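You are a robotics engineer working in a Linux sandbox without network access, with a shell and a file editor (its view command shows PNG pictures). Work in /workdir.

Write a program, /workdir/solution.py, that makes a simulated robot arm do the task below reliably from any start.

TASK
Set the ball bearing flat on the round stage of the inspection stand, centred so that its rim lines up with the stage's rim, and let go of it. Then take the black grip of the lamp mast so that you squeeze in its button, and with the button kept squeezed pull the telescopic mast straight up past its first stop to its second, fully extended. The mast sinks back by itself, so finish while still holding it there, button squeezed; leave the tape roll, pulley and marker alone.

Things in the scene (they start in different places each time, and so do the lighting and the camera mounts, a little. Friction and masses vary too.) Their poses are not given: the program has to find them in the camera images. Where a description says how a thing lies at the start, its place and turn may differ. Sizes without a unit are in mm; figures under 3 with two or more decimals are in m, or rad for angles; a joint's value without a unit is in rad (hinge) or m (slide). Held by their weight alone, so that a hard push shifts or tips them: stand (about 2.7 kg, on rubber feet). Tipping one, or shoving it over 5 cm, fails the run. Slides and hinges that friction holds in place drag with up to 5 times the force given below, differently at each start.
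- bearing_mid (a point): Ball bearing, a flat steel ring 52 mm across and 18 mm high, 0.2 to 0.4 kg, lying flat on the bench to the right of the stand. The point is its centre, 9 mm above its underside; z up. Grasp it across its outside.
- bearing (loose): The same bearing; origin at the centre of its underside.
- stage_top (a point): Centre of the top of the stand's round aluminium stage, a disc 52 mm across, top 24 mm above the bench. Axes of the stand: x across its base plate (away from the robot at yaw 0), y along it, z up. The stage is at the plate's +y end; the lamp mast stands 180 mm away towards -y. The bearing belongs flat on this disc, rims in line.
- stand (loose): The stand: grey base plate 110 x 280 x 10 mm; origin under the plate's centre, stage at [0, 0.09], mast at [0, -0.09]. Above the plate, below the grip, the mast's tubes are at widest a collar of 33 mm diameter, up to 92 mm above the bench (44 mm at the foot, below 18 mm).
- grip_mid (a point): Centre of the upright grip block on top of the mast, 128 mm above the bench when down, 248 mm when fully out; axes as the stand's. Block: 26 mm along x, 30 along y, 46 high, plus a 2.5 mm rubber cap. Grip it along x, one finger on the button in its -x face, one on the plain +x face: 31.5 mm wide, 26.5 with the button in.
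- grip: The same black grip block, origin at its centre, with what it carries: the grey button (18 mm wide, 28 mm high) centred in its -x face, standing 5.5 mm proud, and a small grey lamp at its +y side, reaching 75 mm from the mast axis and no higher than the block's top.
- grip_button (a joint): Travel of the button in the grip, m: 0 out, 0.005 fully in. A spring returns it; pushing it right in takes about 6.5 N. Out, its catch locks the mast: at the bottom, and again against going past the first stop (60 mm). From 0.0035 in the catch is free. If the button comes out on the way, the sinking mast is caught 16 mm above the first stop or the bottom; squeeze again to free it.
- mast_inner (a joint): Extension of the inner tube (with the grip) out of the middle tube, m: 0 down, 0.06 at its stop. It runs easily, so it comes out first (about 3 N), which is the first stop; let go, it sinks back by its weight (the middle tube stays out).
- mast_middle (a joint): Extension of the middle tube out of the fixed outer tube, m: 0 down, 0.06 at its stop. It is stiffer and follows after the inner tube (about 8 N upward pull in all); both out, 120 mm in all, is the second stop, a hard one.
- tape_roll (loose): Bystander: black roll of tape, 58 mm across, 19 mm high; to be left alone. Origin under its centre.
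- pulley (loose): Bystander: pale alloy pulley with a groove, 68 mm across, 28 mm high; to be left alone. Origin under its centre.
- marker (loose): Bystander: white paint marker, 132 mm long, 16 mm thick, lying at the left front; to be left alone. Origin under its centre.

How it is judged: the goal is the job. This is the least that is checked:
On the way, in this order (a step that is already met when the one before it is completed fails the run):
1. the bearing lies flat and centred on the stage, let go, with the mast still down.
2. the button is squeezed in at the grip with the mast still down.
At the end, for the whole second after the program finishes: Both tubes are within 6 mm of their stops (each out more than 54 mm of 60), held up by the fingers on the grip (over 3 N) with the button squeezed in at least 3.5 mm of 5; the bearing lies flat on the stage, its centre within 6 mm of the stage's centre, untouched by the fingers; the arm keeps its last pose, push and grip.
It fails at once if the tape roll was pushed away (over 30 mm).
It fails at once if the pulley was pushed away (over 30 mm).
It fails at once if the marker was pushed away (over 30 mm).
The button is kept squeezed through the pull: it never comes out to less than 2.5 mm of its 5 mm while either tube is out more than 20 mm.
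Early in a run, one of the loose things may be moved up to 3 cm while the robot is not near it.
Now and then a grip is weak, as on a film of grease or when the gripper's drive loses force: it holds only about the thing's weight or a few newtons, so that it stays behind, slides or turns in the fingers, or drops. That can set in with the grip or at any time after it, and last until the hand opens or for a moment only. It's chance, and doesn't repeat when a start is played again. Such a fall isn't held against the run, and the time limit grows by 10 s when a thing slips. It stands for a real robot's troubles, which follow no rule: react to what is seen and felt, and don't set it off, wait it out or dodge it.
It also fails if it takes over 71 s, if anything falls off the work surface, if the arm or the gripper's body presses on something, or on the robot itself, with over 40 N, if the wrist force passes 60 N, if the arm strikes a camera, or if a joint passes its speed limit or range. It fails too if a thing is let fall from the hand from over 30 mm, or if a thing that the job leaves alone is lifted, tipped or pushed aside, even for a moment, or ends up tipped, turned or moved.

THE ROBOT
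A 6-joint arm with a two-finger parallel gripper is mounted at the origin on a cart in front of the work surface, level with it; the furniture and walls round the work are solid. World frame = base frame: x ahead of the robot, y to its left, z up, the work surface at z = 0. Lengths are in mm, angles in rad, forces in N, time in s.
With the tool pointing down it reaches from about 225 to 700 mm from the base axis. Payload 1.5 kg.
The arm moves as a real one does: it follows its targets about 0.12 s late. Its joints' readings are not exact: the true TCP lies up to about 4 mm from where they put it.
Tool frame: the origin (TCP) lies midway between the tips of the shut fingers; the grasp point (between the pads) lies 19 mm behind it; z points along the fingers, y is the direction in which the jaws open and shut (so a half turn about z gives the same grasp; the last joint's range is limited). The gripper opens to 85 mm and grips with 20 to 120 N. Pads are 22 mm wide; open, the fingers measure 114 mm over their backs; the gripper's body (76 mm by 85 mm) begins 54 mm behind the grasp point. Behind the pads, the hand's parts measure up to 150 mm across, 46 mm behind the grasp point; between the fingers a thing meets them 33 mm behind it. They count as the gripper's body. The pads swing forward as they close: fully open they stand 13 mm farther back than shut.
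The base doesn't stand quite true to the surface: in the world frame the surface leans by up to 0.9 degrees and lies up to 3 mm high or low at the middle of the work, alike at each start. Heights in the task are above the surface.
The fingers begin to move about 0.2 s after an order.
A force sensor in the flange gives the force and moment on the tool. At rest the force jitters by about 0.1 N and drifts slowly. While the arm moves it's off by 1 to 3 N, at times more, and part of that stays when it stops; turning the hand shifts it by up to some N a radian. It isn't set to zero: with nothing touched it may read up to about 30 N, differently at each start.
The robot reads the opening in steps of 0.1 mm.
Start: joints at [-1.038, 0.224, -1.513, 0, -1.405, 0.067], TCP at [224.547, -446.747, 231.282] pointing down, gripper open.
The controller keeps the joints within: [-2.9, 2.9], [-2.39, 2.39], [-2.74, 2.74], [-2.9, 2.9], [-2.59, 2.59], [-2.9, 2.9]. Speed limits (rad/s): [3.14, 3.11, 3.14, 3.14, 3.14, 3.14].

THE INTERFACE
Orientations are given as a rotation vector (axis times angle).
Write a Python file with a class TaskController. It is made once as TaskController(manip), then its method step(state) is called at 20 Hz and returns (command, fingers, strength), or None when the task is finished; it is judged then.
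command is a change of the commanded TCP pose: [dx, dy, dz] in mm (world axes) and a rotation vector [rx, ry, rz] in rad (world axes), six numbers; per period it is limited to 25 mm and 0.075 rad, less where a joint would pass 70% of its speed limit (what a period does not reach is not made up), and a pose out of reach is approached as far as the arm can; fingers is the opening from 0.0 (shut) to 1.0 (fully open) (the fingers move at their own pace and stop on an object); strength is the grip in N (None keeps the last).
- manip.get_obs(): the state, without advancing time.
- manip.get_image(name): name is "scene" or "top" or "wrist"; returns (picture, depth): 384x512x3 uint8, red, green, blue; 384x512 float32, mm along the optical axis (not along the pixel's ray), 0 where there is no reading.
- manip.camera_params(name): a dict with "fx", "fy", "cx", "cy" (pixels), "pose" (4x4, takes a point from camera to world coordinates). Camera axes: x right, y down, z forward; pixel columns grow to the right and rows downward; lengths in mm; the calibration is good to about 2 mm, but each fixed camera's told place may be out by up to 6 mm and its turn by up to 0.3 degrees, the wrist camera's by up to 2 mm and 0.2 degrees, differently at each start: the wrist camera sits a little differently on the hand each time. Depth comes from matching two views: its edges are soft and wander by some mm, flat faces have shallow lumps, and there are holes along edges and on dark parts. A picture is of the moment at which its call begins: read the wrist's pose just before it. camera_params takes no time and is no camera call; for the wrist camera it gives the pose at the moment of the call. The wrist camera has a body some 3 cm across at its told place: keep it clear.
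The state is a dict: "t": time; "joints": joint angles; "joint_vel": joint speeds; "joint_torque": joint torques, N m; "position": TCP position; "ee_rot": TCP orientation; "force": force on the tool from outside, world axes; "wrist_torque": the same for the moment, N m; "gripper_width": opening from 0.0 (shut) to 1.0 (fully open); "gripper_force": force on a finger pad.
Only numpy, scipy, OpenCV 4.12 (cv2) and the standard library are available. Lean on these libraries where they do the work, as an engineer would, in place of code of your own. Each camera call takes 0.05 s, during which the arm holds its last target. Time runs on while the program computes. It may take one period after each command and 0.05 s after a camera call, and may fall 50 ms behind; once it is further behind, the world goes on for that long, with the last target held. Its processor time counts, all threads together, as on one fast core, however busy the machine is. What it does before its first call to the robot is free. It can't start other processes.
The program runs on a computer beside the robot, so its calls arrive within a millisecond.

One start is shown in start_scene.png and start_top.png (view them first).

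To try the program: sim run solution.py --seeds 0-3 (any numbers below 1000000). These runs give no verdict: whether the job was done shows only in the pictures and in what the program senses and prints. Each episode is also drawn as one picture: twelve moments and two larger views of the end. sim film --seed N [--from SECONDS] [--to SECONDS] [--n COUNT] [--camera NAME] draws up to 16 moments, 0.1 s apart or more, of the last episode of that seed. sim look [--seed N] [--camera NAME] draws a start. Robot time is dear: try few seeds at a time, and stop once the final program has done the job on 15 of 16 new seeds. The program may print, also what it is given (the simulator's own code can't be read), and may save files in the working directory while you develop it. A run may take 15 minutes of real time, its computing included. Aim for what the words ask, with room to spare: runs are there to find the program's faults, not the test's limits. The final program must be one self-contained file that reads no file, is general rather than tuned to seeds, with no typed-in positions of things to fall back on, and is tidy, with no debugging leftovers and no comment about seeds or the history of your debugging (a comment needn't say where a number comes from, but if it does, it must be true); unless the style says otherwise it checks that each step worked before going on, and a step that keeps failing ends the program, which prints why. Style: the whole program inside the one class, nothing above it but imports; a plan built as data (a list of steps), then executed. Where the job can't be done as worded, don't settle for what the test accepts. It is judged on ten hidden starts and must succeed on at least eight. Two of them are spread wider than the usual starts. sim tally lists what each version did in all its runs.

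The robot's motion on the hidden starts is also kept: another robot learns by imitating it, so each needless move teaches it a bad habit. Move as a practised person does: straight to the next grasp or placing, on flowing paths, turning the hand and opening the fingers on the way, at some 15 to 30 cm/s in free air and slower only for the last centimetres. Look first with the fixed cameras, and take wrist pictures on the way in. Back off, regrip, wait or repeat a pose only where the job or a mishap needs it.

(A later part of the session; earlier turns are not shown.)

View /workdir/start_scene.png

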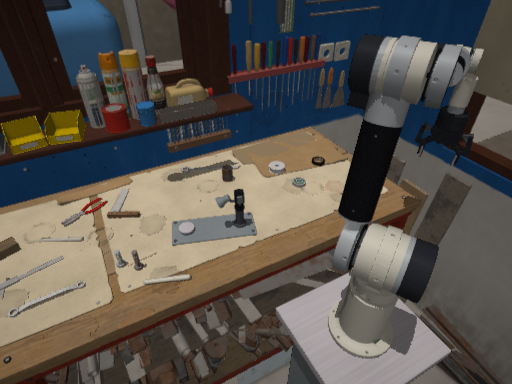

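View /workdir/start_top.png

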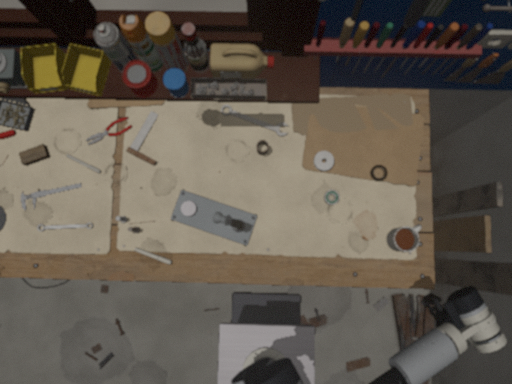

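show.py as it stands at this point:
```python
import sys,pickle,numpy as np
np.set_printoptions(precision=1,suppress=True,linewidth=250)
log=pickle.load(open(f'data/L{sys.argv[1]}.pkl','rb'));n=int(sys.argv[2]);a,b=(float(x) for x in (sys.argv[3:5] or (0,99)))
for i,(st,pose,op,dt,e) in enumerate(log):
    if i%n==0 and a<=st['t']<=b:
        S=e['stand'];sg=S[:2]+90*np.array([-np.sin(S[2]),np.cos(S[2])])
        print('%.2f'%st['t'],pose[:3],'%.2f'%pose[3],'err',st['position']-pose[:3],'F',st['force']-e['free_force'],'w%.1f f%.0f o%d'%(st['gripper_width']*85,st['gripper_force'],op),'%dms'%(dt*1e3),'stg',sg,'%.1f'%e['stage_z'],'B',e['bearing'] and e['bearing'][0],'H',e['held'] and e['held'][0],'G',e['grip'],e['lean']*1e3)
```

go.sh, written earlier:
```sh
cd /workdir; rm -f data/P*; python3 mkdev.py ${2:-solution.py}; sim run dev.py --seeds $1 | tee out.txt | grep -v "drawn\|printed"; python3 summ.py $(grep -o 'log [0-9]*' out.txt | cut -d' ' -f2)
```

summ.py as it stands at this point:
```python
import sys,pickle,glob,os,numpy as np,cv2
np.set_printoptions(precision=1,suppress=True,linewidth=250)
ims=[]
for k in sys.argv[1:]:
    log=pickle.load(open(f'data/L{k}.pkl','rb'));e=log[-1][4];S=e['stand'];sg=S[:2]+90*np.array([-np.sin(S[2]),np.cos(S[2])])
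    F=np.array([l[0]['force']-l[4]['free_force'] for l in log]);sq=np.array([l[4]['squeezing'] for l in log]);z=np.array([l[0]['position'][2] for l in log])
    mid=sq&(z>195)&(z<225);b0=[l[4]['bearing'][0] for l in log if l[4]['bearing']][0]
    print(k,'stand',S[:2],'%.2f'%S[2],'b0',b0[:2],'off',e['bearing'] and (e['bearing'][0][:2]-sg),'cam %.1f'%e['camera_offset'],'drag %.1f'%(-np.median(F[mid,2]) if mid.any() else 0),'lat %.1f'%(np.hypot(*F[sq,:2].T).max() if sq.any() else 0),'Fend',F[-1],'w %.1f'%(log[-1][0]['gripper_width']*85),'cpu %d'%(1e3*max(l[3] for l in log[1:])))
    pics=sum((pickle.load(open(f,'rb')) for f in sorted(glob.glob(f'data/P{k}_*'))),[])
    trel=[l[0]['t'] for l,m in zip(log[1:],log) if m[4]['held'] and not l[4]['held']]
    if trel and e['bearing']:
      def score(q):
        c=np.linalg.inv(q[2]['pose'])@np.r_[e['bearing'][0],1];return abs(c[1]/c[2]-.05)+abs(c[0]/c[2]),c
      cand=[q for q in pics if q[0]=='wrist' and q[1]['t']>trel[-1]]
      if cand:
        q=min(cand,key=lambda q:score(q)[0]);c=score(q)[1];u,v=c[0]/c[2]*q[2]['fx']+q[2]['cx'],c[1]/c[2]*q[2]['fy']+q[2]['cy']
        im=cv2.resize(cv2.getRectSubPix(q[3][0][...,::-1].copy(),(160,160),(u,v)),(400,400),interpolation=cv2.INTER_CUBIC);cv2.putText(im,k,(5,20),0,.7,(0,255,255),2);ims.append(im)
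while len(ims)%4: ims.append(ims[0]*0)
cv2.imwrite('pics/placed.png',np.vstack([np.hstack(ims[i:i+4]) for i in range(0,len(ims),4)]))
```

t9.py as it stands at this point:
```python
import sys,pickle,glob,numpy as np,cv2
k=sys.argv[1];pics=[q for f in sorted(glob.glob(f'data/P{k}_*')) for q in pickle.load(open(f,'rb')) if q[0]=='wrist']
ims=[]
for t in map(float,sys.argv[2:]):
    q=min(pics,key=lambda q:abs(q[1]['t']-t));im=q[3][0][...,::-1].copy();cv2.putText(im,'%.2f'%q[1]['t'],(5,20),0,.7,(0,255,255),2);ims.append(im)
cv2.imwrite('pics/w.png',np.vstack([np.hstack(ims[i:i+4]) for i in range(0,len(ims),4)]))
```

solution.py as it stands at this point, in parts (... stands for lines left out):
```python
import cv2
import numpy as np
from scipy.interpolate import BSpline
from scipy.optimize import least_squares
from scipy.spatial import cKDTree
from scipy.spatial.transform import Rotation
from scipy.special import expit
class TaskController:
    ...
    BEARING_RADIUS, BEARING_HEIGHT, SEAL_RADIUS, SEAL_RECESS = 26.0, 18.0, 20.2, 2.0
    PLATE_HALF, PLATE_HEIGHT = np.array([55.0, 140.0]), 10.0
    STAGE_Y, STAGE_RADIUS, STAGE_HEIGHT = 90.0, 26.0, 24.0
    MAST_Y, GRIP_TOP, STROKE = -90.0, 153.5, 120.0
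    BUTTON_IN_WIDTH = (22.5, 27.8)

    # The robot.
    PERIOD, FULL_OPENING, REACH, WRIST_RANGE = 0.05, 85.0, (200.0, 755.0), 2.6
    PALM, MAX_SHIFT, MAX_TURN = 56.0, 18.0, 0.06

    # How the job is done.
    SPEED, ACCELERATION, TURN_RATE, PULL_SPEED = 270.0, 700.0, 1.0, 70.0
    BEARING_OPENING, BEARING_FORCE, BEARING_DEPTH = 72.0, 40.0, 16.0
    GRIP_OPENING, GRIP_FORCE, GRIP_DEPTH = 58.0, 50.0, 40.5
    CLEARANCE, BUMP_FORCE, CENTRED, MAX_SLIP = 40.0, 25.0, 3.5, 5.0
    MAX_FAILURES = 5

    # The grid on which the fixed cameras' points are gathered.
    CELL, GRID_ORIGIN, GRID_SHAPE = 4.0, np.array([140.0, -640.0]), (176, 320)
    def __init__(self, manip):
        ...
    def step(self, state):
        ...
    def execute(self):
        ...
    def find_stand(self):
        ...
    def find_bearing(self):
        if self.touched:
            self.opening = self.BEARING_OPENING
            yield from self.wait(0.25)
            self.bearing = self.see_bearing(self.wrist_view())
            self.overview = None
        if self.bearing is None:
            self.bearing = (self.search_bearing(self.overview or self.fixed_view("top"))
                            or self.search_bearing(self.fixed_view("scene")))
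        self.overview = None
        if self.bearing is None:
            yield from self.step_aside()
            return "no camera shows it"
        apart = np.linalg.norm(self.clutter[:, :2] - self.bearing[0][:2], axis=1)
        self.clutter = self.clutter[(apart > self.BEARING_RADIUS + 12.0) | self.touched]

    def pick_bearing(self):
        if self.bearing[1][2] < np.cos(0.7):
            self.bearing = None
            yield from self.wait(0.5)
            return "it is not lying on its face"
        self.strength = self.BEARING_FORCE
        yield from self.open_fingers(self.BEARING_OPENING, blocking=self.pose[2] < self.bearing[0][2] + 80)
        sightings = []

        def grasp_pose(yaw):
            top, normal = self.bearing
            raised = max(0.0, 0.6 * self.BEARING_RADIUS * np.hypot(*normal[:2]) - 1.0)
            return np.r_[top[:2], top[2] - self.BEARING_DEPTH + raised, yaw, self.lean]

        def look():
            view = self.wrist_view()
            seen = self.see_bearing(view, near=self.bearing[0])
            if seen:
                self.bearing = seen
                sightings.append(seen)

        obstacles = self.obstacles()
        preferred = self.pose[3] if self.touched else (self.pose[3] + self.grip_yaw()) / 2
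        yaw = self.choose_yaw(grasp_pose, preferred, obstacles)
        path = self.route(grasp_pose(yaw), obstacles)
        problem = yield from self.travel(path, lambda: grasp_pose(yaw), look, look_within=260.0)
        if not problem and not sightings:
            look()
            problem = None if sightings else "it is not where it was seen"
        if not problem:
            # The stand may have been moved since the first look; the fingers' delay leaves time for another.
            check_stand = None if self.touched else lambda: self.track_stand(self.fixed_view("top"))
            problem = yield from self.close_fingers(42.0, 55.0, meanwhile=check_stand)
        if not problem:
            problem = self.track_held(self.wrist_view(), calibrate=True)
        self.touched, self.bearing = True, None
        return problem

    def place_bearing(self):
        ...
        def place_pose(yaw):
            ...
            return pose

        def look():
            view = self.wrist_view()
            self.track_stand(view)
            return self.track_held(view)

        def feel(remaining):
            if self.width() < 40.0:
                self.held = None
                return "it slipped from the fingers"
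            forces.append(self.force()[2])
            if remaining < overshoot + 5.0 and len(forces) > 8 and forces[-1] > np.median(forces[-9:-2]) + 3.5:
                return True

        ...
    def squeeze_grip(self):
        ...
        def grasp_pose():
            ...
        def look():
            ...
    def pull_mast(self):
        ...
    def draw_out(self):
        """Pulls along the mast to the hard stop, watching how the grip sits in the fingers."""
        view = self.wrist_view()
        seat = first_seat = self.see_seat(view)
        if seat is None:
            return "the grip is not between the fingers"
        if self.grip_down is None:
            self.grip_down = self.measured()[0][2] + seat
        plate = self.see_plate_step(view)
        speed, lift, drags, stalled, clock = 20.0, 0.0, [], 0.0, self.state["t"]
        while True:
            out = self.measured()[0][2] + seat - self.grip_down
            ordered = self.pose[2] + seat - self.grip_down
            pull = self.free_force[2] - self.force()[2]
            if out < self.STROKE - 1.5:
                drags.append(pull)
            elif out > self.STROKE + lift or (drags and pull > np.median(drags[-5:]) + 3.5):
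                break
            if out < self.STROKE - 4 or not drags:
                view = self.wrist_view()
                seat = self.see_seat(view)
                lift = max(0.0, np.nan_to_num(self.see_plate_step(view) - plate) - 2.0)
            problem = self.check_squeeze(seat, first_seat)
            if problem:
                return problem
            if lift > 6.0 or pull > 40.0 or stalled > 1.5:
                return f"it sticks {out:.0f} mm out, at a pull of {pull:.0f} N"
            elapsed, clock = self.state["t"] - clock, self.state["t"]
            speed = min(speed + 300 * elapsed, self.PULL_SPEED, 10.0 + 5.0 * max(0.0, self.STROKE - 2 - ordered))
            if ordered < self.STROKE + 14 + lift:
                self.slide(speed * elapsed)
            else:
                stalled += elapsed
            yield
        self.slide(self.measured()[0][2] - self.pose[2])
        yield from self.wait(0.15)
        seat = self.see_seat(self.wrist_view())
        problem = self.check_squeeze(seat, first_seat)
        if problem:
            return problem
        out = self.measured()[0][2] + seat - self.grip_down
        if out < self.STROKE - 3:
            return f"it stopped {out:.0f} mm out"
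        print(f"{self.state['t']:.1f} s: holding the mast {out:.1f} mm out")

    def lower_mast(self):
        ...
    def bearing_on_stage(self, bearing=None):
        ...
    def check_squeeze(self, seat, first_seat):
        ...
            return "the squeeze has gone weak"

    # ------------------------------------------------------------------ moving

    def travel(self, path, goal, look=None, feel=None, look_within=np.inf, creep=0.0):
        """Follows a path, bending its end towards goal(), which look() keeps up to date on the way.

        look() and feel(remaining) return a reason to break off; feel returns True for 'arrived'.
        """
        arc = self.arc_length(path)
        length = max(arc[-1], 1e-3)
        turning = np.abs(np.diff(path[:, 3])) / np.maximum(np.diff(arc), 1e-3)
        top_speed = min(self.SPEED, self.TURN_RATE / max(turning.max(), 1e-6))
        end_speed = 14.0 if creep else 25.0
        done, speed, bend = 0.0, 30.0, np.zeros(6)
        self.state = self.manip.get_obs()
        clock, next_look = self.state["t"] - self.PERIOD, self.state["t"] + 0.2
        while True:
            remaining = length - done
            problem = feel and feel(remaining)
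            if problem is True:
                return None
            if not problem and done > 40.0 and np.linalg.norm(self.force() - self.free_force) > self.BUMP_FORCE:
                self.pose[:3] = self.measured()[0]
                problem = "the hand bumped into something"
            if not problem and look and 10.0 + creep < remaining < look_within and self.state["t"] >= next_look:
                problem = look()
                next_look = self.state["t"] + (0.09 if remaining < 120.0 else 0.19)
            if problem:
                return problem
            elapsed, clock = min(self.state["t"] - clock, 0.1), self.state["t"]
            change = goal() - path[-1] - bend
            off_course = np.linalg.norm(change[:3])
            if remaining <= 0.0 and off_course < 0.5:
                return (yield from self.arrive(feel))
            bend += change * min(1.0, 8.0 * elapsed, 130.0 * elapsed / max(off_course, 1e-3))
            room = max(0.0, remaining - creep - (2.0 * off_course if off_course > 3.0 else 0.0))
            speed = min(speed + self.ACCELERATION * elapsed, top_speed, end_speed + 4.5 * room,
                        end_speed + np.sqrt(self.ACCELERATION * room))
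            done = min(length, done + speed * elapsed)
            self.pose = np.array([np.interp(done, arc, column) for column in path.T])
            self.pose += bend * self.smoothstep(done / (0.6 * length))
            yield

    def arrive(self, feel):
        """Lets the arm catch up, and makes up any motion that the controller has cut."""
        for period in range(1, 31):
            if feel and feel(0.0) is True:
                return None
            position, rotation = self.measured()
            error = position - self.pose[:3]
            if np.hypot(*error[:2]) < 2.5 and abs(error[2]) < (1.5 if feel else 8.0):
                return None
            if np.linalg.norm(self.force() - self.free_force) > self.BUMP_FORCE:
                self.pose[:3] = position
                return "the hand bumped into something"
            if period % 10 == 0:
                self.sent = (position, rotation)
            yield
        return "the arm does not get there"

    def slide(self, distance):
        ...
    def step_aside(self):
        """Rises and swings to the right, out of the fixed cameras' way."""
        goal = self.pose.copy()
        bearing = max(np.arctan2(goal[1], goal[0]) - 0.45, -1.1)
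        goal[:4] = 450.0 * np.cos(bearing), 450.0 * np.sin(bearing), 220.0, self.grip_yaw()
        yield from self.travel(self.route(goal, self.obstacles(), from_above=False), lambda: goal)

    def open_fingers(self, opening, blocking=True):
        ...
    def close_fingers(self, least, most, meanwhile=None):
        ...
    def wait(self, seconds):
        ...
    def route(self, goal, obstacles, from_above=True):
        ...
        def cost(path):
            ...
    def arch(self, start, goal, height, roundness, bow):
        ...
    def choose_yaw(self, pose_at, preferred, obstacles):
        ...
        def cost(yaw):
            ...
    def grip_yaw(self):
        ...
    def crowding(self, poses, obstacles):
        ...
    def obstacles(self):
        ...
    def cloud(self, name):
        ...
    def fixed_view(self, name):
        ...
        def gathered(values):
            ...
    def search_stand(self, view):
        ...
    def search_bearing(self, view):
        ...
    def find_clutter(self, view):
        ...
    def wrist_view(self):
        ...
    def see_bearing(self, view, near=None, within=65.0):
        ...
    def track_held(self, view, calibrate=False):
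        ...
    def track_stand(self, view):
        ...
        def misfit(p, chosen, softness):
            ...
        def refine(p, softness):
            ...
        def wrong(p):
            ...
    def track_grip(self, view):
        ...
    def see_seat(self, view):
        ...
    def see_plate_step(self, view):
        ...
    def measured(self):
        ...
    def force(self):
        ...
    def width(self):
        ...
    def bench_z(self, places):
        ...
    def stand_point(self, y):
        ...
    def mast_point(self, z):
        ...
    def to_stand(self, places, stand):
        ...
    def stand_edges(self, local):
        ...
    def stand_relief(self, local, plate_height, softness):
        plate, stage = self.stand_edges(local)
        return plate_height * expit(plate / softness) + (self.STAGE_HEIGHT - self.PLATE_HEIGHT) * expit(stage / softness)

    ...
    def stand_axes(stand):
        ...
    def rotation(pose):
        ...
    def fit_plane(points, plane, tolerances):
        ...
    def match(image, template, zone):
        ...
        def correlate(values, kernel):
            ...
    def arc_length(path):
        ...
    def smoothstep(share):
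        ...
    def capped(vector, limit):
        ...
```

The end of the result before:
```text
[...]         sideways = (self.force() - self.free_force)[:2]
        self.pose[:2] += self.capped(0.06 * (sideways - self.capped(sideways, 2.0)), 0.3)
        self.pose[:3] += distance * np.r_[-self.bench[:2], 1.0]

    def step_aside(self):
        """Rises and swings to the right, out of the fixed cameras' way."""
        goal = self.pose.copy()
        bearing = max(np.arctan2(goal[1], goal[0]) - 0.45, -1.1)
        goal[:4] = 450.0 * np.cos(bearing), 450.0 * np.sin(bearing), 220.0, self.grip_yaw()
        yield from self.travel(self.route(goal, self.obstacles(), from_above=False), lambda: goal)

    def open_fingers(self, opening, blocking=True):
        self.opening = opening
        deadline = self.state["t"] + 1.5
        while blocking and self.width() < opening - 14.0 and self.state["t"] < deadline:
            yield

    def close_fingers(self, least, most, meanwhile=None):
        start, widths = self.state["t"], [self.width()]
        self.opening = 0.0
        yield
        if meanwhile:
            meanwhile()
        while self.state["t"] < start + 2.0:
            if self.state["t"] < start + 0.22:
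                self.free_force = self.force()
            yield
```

```bash
cd /workdir; python3 - <<'E'
s=open('solution.py').read()
def rep(a,b):
    global s
    assert s.count(a)==1,a
    s=s.replace(a,b)
rep("""        def feel(remaining):
""","""        def feel():
""")
rep("""            if remaining < overshoot + 5.0 and len(forces) > 8 and forces[-1] > np.median(forces[-9:-2]) + 3.5:
                return True
""","""            gap = self.measured()[0][2] - place_pose(yaw)[2] - overshoot
            # A firmer touch counts from higher up, since the bearing may have slid down in the fingers.
            if gap < 14.0 and len(forces) > 8 and forces[-1] - np.median(forces[-9:-2]) > (3.5 if gap < 3.0 else 9.0):
                return True
""")
rep("look() and feel(remaining) return a reason to break off; feel returns","look() and feel() return a reason to break off; feel() returns")
rep("feel and feel(remaining)","feel and feel()")
rep("""            if feel and feel(0.0) is True:
                return None
""","""            felt = feel and feel()
            if felt:
                return None if felt is True else felt
""")
rep("""            self.bearing = self.see_bearing(self.wrist_view())
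            self.overview = None
""","""            self.bearing = self.see_bearing(self.wrist_view())
""")
rep("""        apart = np.linalg.norm(self.clutter[:, :2] - self.bearing[0][:2], axis=1)
        self.clutter = self.clutter[(apart > self.BEARING_RADIUS + 12.0) | self.touched]
""","""        if not self.touched:
            apart = np.linalg.norm(self.clutter[:, :2] - self.bearing[0][:2], axis=1)
            self.clutter = self.clutter[apart > self.BEARING_RADIUS + 12.0]
""")
rep("""        print(f"{self.state['t']:.1f} s: holding the mast {out:.1f} mm out")
""","""        off_centre = np.linalg.norm(self.bearing[0][:2] - self.stand_point(self.STAGE_Y))
        print(f"{self.state['t']:.1f} s: done, bearing {off_centre:.1f} mm off centre, mast held {out:.1f} mm out")
""")
rep("""        bearing = max(np.arctan2(goal[1], goal[0]) - 0.45, -1.1)
        goal[:4] = 450.0 * np.cos(bearing), 450.0 * np.sin(bearing), 220.0, self.grip_yaw()
""","""        swing = max(np.arctan2(goal[1], goal[0]) - 0.45, -1.1)
        goal[:4] = 450.0 * np.cos(swing), 450.0 * np.sin(swing), 220.0, np.clip(goal[3], swing - 2.0, swing + 2.0)
""")
rep("""        return plate_height * expit(plate / softness) + (self.STAGE_HEIGHT - self.PLATE_HEIGHT) * expit(stage / softness)
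""","""        stage_step = self.STAGE_HEIGHT - self.PLATE_HEIGHT
        return plate_height * expit(plate / softness) + stage_step * expit(stage / softness)
""")
rep("""    # How the job is done.
""","""    # How the job is done. A depth is how far the TCP goes below the top of what it grasps.
""")
open('solution.py','w').write(s)
E
awk 'length>120{print FILENAME": "FNR}' solution.py; wc -l solution.py; bash go.sh 20-23
cat > t10.py <<'E'
import sys,pickle,numpy as np,cv2,re
rows=[]
for k in re.findall(r'log (\d+)',open('out.txt').read()):
    log=pickle.load(open(f'data/L{k}.pkl','rb'));t=np.array([l[0]['t'] for l in log]);P=np.array([l[0]['position'] for l in log])
    v=np.linalg.norm(np.diff(P,axis=0),axis=1)/np.diff(t);im=np.full((340,1400,3),255,np.uint8)
    for y,c,tt in ((v,(0,0,255),t[1:]),(P[:,2],(255,0,0),t),([l[0]['gripper_width']*85 for l in log],(0,150,0),t),([-100*l[1][3] for l in log],(0,0,0),t)):
        cv2.polylines(im,[np.c_[tt*100,330-np.array(y)].astype(np.int32)],False,c,1)
    rows.append(im)
cv2.imwrite('pics/w.png',np.vstack(rows))
E
python3 t10.py
```

View /workdir/pics/w.png

```text
834 solution.py
seed 20: ran (12.86 s, 0.31 s of it while the program computed)
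  peaks (forces smoothed over 0.04 s; joint_speed as a share of its limit): {'wrist_N': 19.93, 'joint_speed': 0.24}
    11.5 s: done, bearing 0.2 mm off centre, mast held 120.3 mm out
    log 430675
seed 21: ran (12.43 s, 0.43 s of it while the program computed)
  peaks (forces smoothed over 0.04 s; joint_speed as a share of its limit): {'wrist_N': 21.79, 'joint_speed': 0.42}
    11.0 s: done, bearing 0.3 mm off centre, mast held 120.3 mm out
    log 423328
seed 22: ran (11.86 s, 0.36 s of it while the program computed)
  peaks (forces smoothed over 0.04 s; joint_speed as a share of its limit): {'wrist_N': 23.88, 'joint_speed': 0.3}
    10.5 s: done, bearing 0.6 mm off centre, mast held 120.3 mm out
    log 426715
seed 23: ran (15.43 s, 0.38 s of it while the program computed)
  peaks (forces smoothed over 0.04 s; joint_speed as a share of its limit): {'wrist_N': 19.69, 'joint_speed': 0.28}
    3.4 s: could not set it on the stage: it slipped from the fingers
    14.1 s: done, bearing 0.7 mm off centre, mast held 120.3 mm out
    log 407571
4 run
430675 stand [490.1 172. ] 0.01 b0 [ 530. -294.] off [-0.2  0.1] cam -0.6 drag 9.3 lat 8.1 Fend [ -2.   -1.5 -15.2] w 25.4 cpu 47
423328 stand [582.3  20. ] -0.33 b0 [ 502. -154.] off [-0.1  0.2] cam -0.7 drag 11.6 lat 7.1 Fend [ -0.2   1.5 -17.4] w 25.4 cpu 54
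426715 stand [616.5  46.6] 0.12 b0 [ 462. -142.] off [ 0.5 -0.3] cam -0.8 drag 14.9 lat 6.4 Fend [  0.3   0.9 -20.3] w 25.4 cpu 57
407571 stand [622.1 174.8] -0.31 b0 [ 582. -298.] off [0.2 0.7] cam -0.8 drag 11.6 lat 7.2 Fend [  1.3   0.3 -17.8] w 25.4 cpu 52
```

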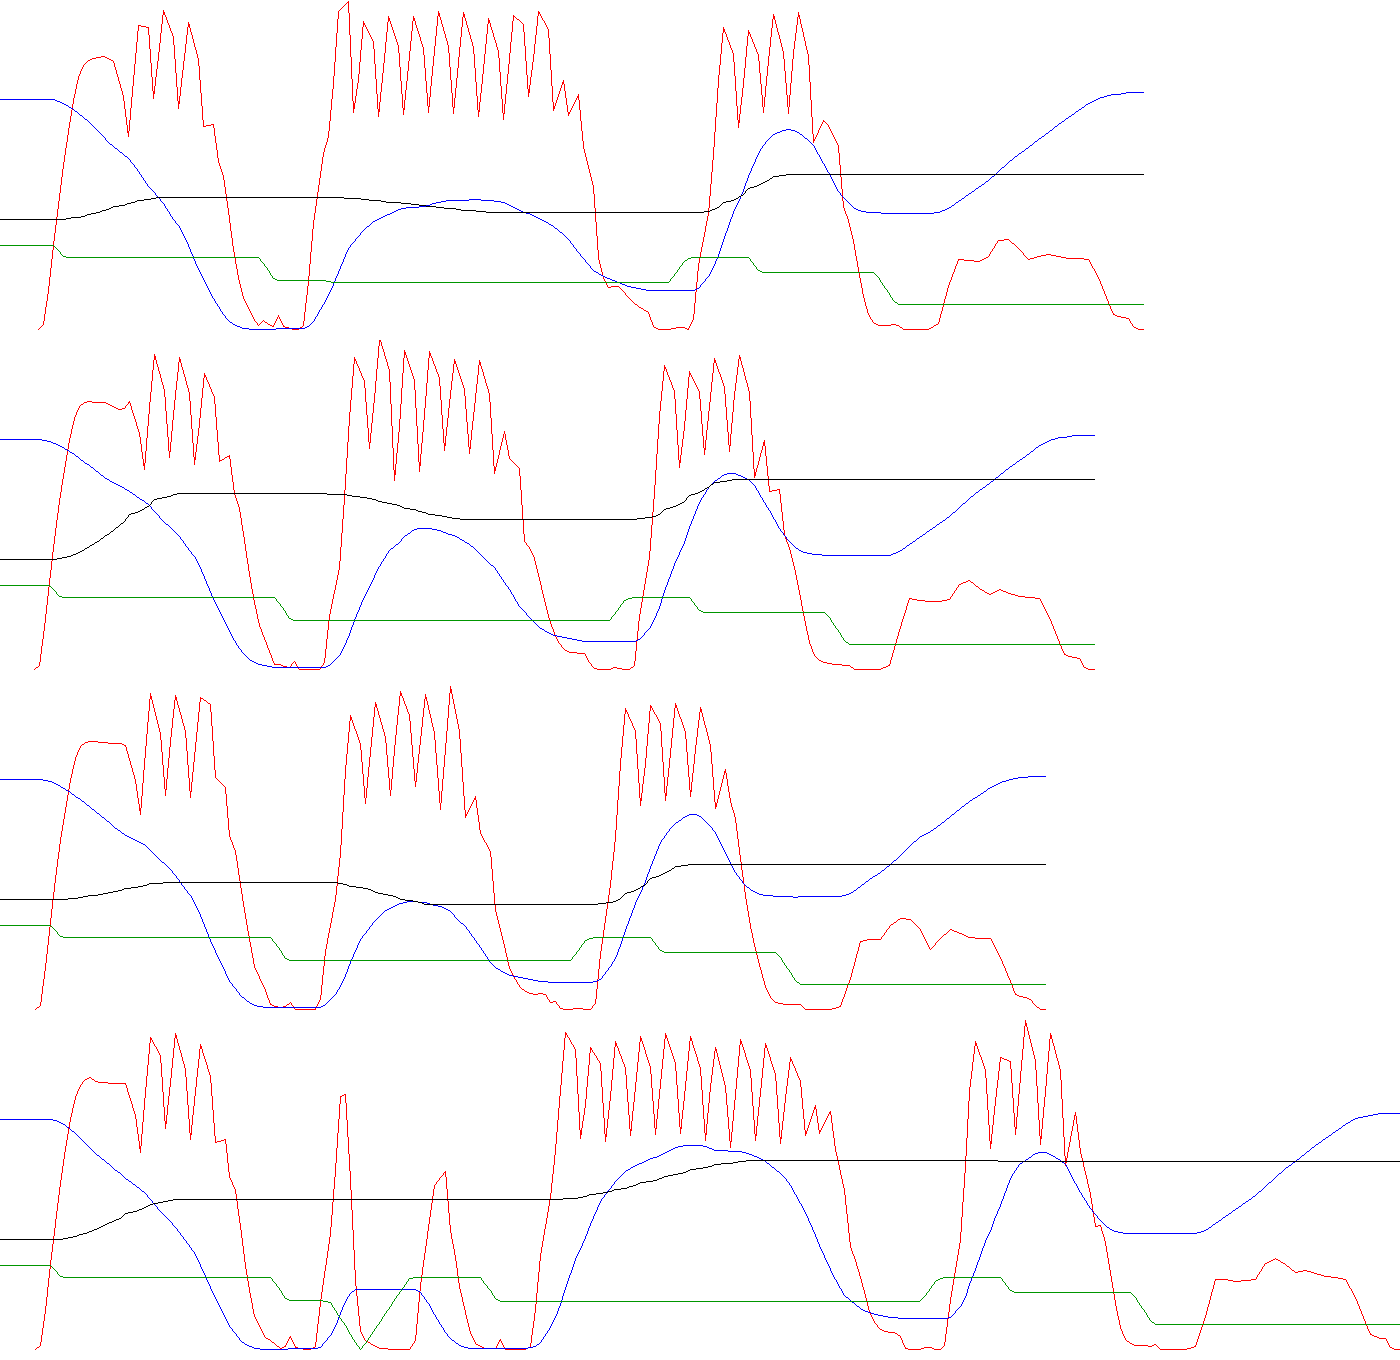

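```bash
cd /workdir; python3 - <<'E'
s=open('solution.py').read()
def rep(a,b):
    global s
    assert s.count(a)==1,a
    s=s.replace(a,b)
rep("""        preferred = self.pose[3] if self.touched else (self.pose[3] + self.grip_yaw()) / 2
        yaw = self.choose_yaw(grasp_pose, preferred, obstacles)
""","""        yaw = self.choose_yaw(grasp_pose, self.pose[3], obstacles)
""")
rep("= 270.0, 700.0, 1.0, 70.0","= 245.0, 700.0, 0.9, 70.0")
rep("56.0, 18.0, 0.06","56.0, 18.5, 0.06")
rep("""        clock, next_look = self.state["t"] - self.PERIOD, self.state["t"] + 0.2
""","""        clock, next_look, look_due = self.state["t"] - self.PERIOD, self.state["t"] + 0.19, False
""")
rep("""            if not problem and look and 10.0 + creep < remaining < look_within and self.state["t"] >= next_look:
                problem = look()
                next_look = self.state["t"] + (0.09 if remaining < 120.0 else 0.19)
""","""            if not problem and look_due:
                problem = look()
                next_look = self.state["t"] + (0.09 if remaining < 130.0 else 0.24)
""")
rep("""            self.pose = np.array([np.interp(done, arc, column) for column in path.T])
""","""            look_due = look and 10.0 + creep < length - done < look_within and clock + self.PERIOD >= next_look
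            # A picture holds the target for a second period; aiming half a period further keeps the speed even.
            aim = done + (speed * self.PERIOD / 2 if look_due else 0.0)
            self.pose = np.array([np.interp(aim, arc, column) for column in path.T])
""")
open('solution.py','w').write(s)
E
bash go.sh 24-26; python3 t10.py
```

View /workdir/pics/w.png

```text
seed 24: ran (12.5 s, 0.3 s of it while the program computed)
  peaks (forces smoothed over 0.04 s; joint_speed as a share of its limit): {'wrist_N': 22.04, 'joint_speed': 0.21}
    11.1 s: done, bearing 0.9 mm off centre, mast held 120.2 mm out
    log 422577
seed 25: ran (12.3 s, 0.3 s of it while the program computed)
  peaks (forces smoothed over 0.04 s; joint_speed as a share of its limit): {'wrist_N': 19.73, 'joint_speed': 0.24}
    10.9 s: done, bearing 0.3 mm off centre, mast held 120.3 mm out
    log 406033
seed 26: ran (11.96 s, 0.36 s of it while the program computed)
  peaks (forces smoothed over 0.04 s; joint_speed as a share of its limit): {'wrist_N': 22.77, 'joint_speed': 0.36}
    10.6 s: done, bearing 4.2 mm off centre, mast held 120.3 mm out
    log 403111
3 run
422577 stand [442.4  53.3] -0.00 b0 [ 386. -206.] off [-0.1  0.9] cam 0.9 drag 10.8 lat 7.1 Fend [ -0.9   1.4 -16.9] w 25.4 cpu 50
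406033 stand [466.6  -3.6] -0.11 b0 [ 466. -278.] off [0.3 0. ] cam 0.6 drag 12.1 lat 7.3 Fend [ -1.3   0.5 -18.5] w 25.4 cpu 49
403111 stand [582.8 -19.8] 0.16 b0 [ 430. -214.] off [ 0.6 -4.1] cam -0.3 drag 15.8 lat 7.1 Fend [ -1.3   0.4 -20.5] w 25.4 cpu 79
```

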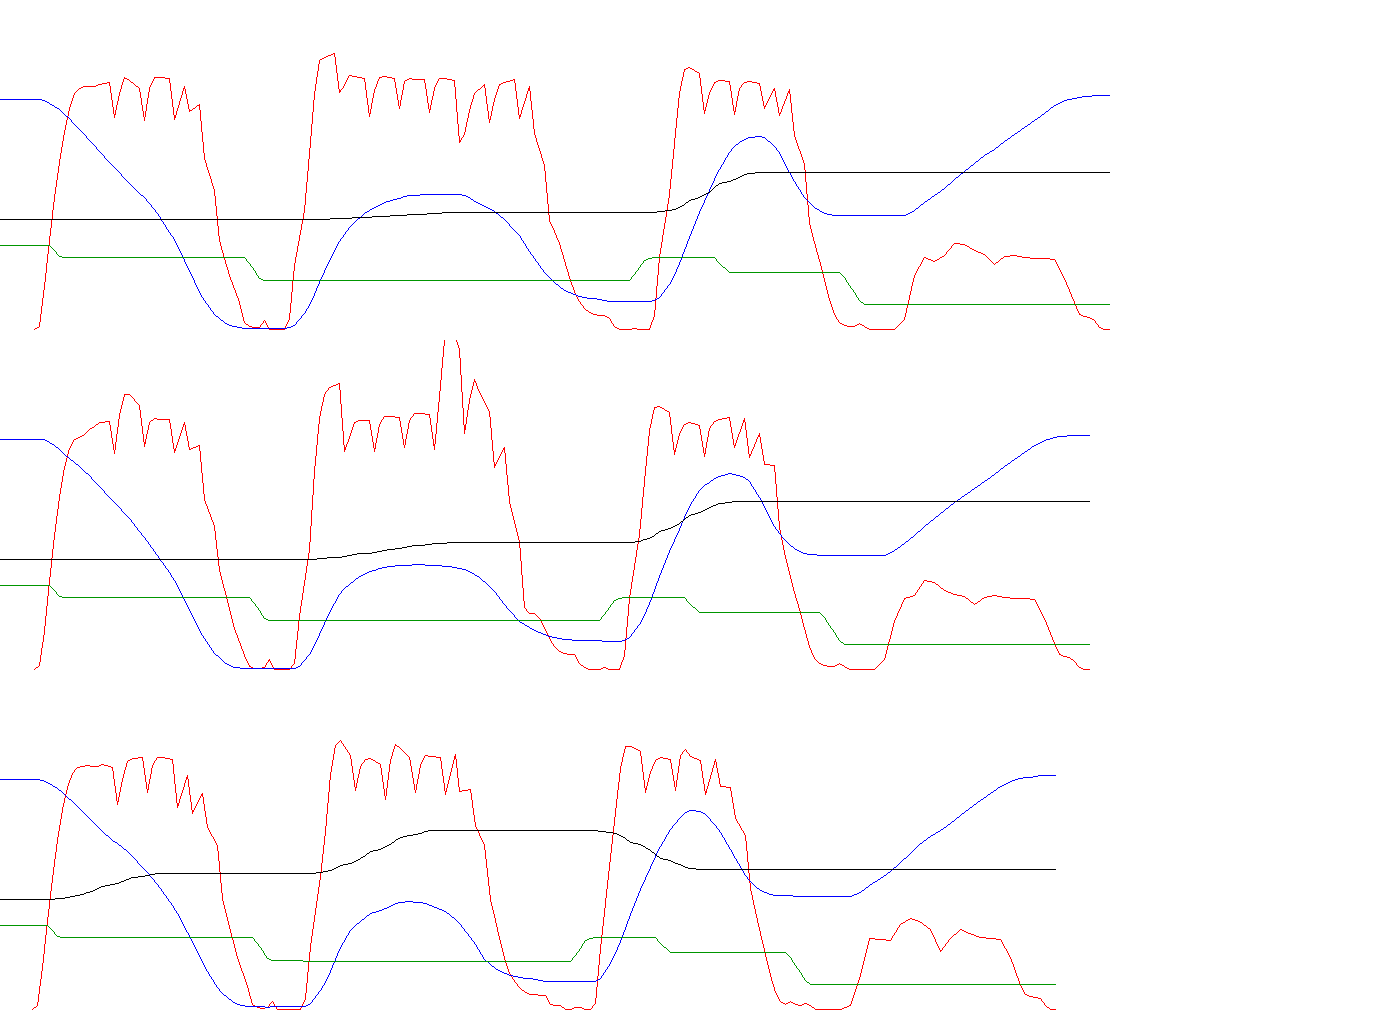

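```bash
cd /workdir; python3 show.py 403111 2 2.6 8.4 | cut -c1-30,85-220; python3 show.py 406033 2 2.2 6 | cut -c1-30,85-220; python3 t9.py 403111 4.5 4.9 5.2 6.3 6.9 7.2 7.4 7.6
```

View /workdir/pics/w.png

```text
2.62 [ 407.9 -213.5    1.7] -10 0ms stg [563.3  70.2] 23.2 B [ 407.9 -213.5   17.7] H None G None [-0.7 15.6]
2.73 [ 407.9 -213.5    1.7] -1o0 0ms stg [563.3  70.2] 23.2 B [ 407.9 -213.5   17.7] H None G None [-0.7 15.6]
2.95 [ 407.8 -213.2   10. ] -1o0 0ms stg [563.3  70.2] 23.2 B None H [ -1.1   0.  -14.5] G None [-0.7 15.6]
3.05 [ 407.6 -210.4   29.3] -142 o0 0ms stg [563.3  70.2] 23.2 B None H [ -1.1   0.  -14.5] G None [-0.7 15.6]
3.20 [ 407.  -197.1   58.1] -142 o0 0ms stg [563.3  70.2] 23.2 B None H [ -1.2   0.1 -14.3] G None [-0.7 15.6]
3.30 [ 407.2 -179.7   75.2] -142 o0 0ms stg [563.3  70.2] 23.2 B None H [ -1.2   0.1 -14.3] G None [-0.7 15.6]
3.40 [ 410.2 -147.1   91.7] -142 o0 25ms stg [563.3  70.2] 23.2 B None H [ -1.1  -0.  -14.3] G None [-0.7 15.6]
3.55 [ 414.8 -123.9   98.2] -142 o0 0ms stg [563.3  70.2] 23.2 B None H [ -1.1  -0.  -14.3] G None [-0.7 15.6]
3.65 [423.6 -95.1 103.5] -1.55o0 0ms stg [563.3  70.2] 23.2 B None H [ -1.1  -0.  -14.3] G None [-0.7 15.6]
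3.80 [439.1 -68.  107.5] -1.61o0 0ms stg [568.  69.] 24.7 B None H [ -1.2  -0.1 -14.3] G None [-0.  15.3]
3.90 [451.1 -46.5 108.3] -1.66o0 0ms stg [568.  69.] 24.7 B None H [ -1.2  -0.1 -14.3] G None [-0.  15.3]
4.00 [471.5 -16.2 106.9] -1.72o0 33ms stg [568.4  68.4] 24.6 B None H [ -1.2  -0.1 -14.3] G None [-1.2 13. ]
4.15 [486.6   2.9 104.2] -1.76o0 0ms stg [568.4  68.4] 24.6 B None H [ -1.2  -0.1 -14.3] G None [-1.2 13. ]
4.25 [507.5  24.5  98.7] -1.78o0 0ms stg [568.4  68.4] 24.6 B None H [ -1.2  -0.1 -14.3] G None [-1.2 13. ]
4.40 [534.2  46.2  87.2] -1.79o0 0ms stg [568.2  68.2] 24.9 B None H [ -1.2  -0.1 -14.2] G None [-4.   8.3]
4.55 [556.4  61.7  66.7] -1.79o0 0ms stg [567.9  69.2] 25.0 B None H [ -1.2  -0.  -14.2] G None [-6.  5.]
4.70 [565.8  65.1  46.4] -1.79o0 0ms stg [568.3  67.2] 25.3 B None H [ -1.2   0.  -14.2] G None [-6.  5.]
4.85 [568.1  66.   37.4] -1.790ms stg [568.9  67.5] 25.6 B None H [ -1.2   0.  -14.2] G None [-6.  5.]
4.95 [568.5  66.2  33.7] -1.790ms stg [568.9  67.5] 25.6 B None H [ -1.2   0.  -14.2] G None [-6.  5.]
5.05 [568.6  66.3  31.5] -1.790ms stg [568.9  67.5] 25.6 B None H [ -1.2   0.  -14.2] G None [-6.  5.]
5.15 [568.7  66.3  30. ] -1.790ms stg [568.9  67.5] 25.6 B None H [ -1.2   0.  -14.2] G None [-6.  5.]
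5.25 [568.7  66.3  28.6] -1.790ms stg [568.9  67.5] 25.6 B None H [ -1.2   0.  -14.2] G None [-6.  5.]
5.35 [568.8  66.4  27.2] -1.790ms stg [568.9  67.5] 25.6 B None H [ -1.2   0.  -14.2] G None [-6.  5.]
5.45 [568.8  66.4  26.7] -1.790ms stg [568.9  67.5] 25.6 B None H [ -1.2   0.  -14.2] G None [-6.  5.]
5.55 [568.8  66.4  27.7] -1.79 0ms stg [568.9  67.5] 25.6 B [569.3  67.2  43. ] H None G None [-6.  5.]
5.65 [568.8  66.4  27.7] -1.79 0ms stg [568.9  67.5] 25.6 B [569.3  67.2  43. ] H None G None [-6.  5.]
5.75 [568.8  66.4  27.7] -1.790ms stg [568.9  67.5] 25.6 B [569.3  67.2  43. ] H None G None [-6.  5.]
5.85 [568.8  66.3  36. ] -1.790ms stg [568.9  67.5] 25.6 B [569.3  67.2  43. ] H None G [ 598.6 -110.8  155.1] [-6.  5.]
5.95 [568.9  65.8  55.5] -1.7972 0ms stg [568.9  67.5] 25.6 B [569.3  67.2  43. ] H None G [ 598.6 -110.8  155.1] [-6.  5.]
6.10 [569.3  63.5  87.4] -1.7872 0ms stg [568.6  67.5] 25.6 B [569.6  67.6  43.1] H None G [ 598.6 -110.8  155.1] [-6.  5.]
6.20 [569.9  59.9 111.6] -1.7572 0ms stg [568.6  67.5] 25.6 B [569.6  67.6  43.1] H None G [ 598.6 -110.8  155.1] [-6.  5.]
6.30 [571.5  49.3 146.7] -1.6858 33ms stg [568.5  67. ] 25.7 B [569.7  67.6  43.1] H None G [ 598.6 -110.8  155.1] [-10.2   6.2]
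6.45 [573.6  36.6 167.4] -1.620ms stg [568.5  67. ] 25.7 B [569.7  67.6  43.1] H None G [ 598.6 -110.8  155.1] [-10.2   6.2]
6.55 [577.6  12.7 185.8] -1.5558 0ms stg [568.5  67. ] 25.7 B [569.7  67.6  43.1] H None G [ 598.6 -110.8  155.1] [-10.2   6.2]
6.70 [582.3 -16.  194.6] -1.4958 0ms stg [567.9  67.1] 25.7 B [568.9  66.4  43.1] H None G [ 598.6 -110.8  155.1] [-11.7   6.7]
6.80 [586.4 -40.1 195. ] -1.450ms stg [567.9  67.1] 25.7 B [568.9  66.4  43.1] H None G [ 598.6 -110.8  155.1] [-11.7   6.7]
6.90 [592.6 -75.  184.3] -1.4134ms stg [567.8  68.2] 25.8 B [568.7  64.9  43.4] H None G [ 599.1 -110.7  152.8] [-12.3   6.1]
7.05 [ 597.5 -101.6  159.6] -158 30ms stg [567.7  68.5] 25.9 B [568.7  64.9  43.4] H None G [ 599.6 -111.1  152.9] [-12.7   5.4]
7.20 [ 599.  -110.2  131.5] -158 29ms stg [568.2  68.7] 25.9 B [568.7  64.9  43.4] H None G [ 599.8 -111.7  152.8] [-13.   5.]
7.35 [ 599.4 -111.4  117.4] -158 29ms stg [568.1  69. ] 25.8 B [568.7  64.9  43.4] H None G [ 600.  -111.7  152.9] [-13.4   5.3]
7.50 [ 599.5 -111.5  113.2] -158 0ms stg [568.1  69. ] 25.8 B [568.7  64.9  43.4] H None G [ 600.  -111.7  152.9] [-13.4   5.3]
7.60 [ 599.5 -111.5  112.4] -10ms stg [568.1  69. ] 25.8 B [568.7  64.9  43.4] H None G [ 600.  -111.7  152.9] [-13.4   5.3]
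7.70 [ 599.5 -111.5  112.4] -1 [568.1  69. ] 25.8 B [568.7  64.9  43.4] H None G [ 600.  -111.7  152.9] [-13.4   5.3]
7.80 [ 599.5 -111.5  112.4] -1 [568.1  69. ] 25.8 B [568.7  64.9  43.4] H None G [ 600.  -111.7  152.9] [-13.4   5.3]
7.90 [ 599.5 -111.5  112.4] -1ms stg [568.1  69. ] 25.8 B [568.7  64.9  43.4] H None G [ 600.  -111.7  152.9] [-13.4   5.3]
8.00 [ 599.5 -111.5  112.4] -10 0ms stg [568.1  69. ] 25.8 B [568.7  64.9  43.4] H None G [ 600.  -111.7  152.9] [-13.4   5.3]
8.10 [ 599.5 -111.5  112.4] -1o0 0ms stg [568.1  69. ] 25.8 B [568.7  64.9  43.4] H None G [ 600.  -111.7  152.9] [-13.4   5.3]
8.30 [ 599.5 -111.6  120.7] -1o0 17ms stg [568.1  69. ] 25.8 B [568.7  64.9  43.4] H None G [ 600.  -111.7  152.9] [-13.4   5.3]
2.29 [ 467.5 -273.6   -0.2] -10 0ms stg [487.2  63.4] 22.9 B [ 467.5 -273.6   15.8] H None G None [-1.7 15.2]
2.44 [ 467.5 -273.6   -0.2] -1stg [487.7  63.4] 23.0 B [ 467.5 -273.6   15.8] H None G None [-1.7 15.2]
2.54 [ 467.5 -273.6   -0.2] -10 0ms stg [487.7  63.4] 23.0 B [ 467.5 -273.6   15.8] H None G None [-1.7 15.2]
2.64 [ 467.5 -273.6   -0.2] -10 0ms stg [487.7  63.4] 23.0 B [ 467.5 -273.6   15.8] H None G None [-1.7 15.2]
2.74 [ 467.6 -273.6    3. ] -1o0 49ms stg [487.7  63.4] 23.0 B None H [ -0.8   0.  -14.5] G None [-1.7 15.2]
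2.89 [ 468.7 -273.4   14.7] -141 o0 0ms stg [487.7  63.4] 23.0 B None H [ -0.8   0.  -14.5] G None [-1.7 15.2]
2.99 [ 480.1 -271.6   44.8] -142 o0 21ms stg [487.7  63.4] 23.0 B None H [ -0.9   0.  -14.4] G None [-1.7 15.2]
3.14 [ 495.7 -267.3   63.1] -142 o0 0ms stg [487.7  63.4] 23.0 B None H [ -0.9   0.  -14.4] G None [-1.7 15.2]
3.24 [ 519.4 -257.3   79.6] -142 o0 0ms stg [487.7  63.4] 23.0 B None H [ -0.9   0.  -14.4] G None [-1.7 15.2]
3.39 [ 542.9 -241.2   90.4] -142 o0 0ms stg [487.7  63.4] 23.0 B None H [ -0.8  -0.  -14.4] G None [-1.7 15.2]
3.49 [ 559.3 -224.    96.2] -142 o0 0ms stg [487.7  63.4] 23.0 B None H [ -0.8  -0.  -14.4] G None [-1.7 15.2]
3.59 [ 577.2 -192.6  101.9] -142 o0 25ms stg [487.7  63.4] 23.0 B None H [ -0.8  -0.  -14.3] G None [-5.5 12.6]
3.74 [ 585.2 -169.6  104.2] -142 o0 0ms stg [487.7  63.4] 23.0 B None H [ -0.8  -0.  -14.3] G None [-5.5 12.6]
3.84 [ 591.7 -139.8  106. ] -142 o0 0ms stg [487.7  63.4] 23.0 B None H [ -0.8  -0.  -14.3] G None [-5.5 12.6]
3.99 [ 594.9 -109.2  106.6] -142 o0 0ms stg [487.7  63.4] 23.0 B None H [ -0.7   0.1 -14.3] G None [-8.5  9.7]
4.09 [595.1 -84.7 106.4] -1.23o0 0ms stg [487.7  63.4] 23.0 B None H [ -0.7   0.1 -14.3] G None [-8.5  9.7]
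4.19 [585.5 -36.7 106.3] -1.25o0 37ms stg [476.3  86.9] 26.0 B None H [ -1.    0.  -14.3] G None [-10.2   6.9]
4.34 [575.8  -5.6 105.3] -1.26o0 0ms stg [476.3  86.9] 26.0 B None H [ -1.    0.  -14.3] G None [-10.2   6.9]
4.44 [562.1  24.8 101.8] -1.27o0 0ms stg [476.3  86.9] 26.0 B None H [ -1.    0.  -14.3] G None [-10.2   6.9]
4.59 [542.6  49.1  96.1] -1.27o0 0ms stg [476.2  86.1] 26.3 B None H [ -0.7   0.  -14.3] G None [-12.6   7. ]
4.69 [524.6  63.9  88.8] -1.27o0 0ms stg [476.2  86.1] 26.3 B None H [ -0.7   0.  -14.3] G None [-12.6   7. ]
4.79 [497.1  78.6  71.3] -1.27o0 45ms stg [475.8  86.3] 26.3 B None H [ -0.9   0.  -14.3] G None [-11.1   5.8]
4.94 [481.4  83.8  50.1] -1.2733ms stg [476.2  85.7] 26.1 B None H [ -0.8   0.  -14.4] G None [-11.1   5.8]
5.09 [477.7  84.4  37.9] -1.2734ms stg [476.2  85.4] 26.1 B None H [ -0.9   0.1 -14.4] G None [-11.1   5.8]
5.24 [477.1  84.5  34.1] -1.270ms stg [476.2  85.4] 26.1 B None H [ -0.9   0.1 -14.4] G None [-11.1   5.8]
5.34 [476.9  84.5  31.9] -1.27 stg [476.2  85.4] 26.1 B None H [ -0.9   0.1 -14.4] G None [-11.1   5.8]
5.44 [476.8  84.5  30.4] -1.27 stg [476.2  85.4] 26.1 B None H [ -0.9   0.1 -14.4] G None [-11.1   5.8]
5.54 [476.8  84.5  29. ] -1.270ms stg [476.2  85.4] 26.1 B None H [ -0.9   0.1 -14.4] G None [-11.1   5.8]
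5.64 [476.7  84.5  27.6] -1.270ms stg [476.2  85.4] 26.1 B None H [ -0.9   0.1 -14.4] G None [-11.1   5.8]
5.74 [476.6  84.5  27. ] -1.270ms stg [476.2  85.4] 26.1 B None H [ -0.9   0.1 -14.4] G None [-11.1   5.8]
5.84 [476.6  84.5  28.1] -1.27 0ms stg [476.2  85.4] 26.1 B [477.   85.1  43.5] H None G None [-11.1   5.8]
5.94 [476.6  84.5  28.1] -1.27 0ms stg [476.2  85.4] 26.1 B [477.   85.1  43.5] H None G None [-11.1   5.8]
```

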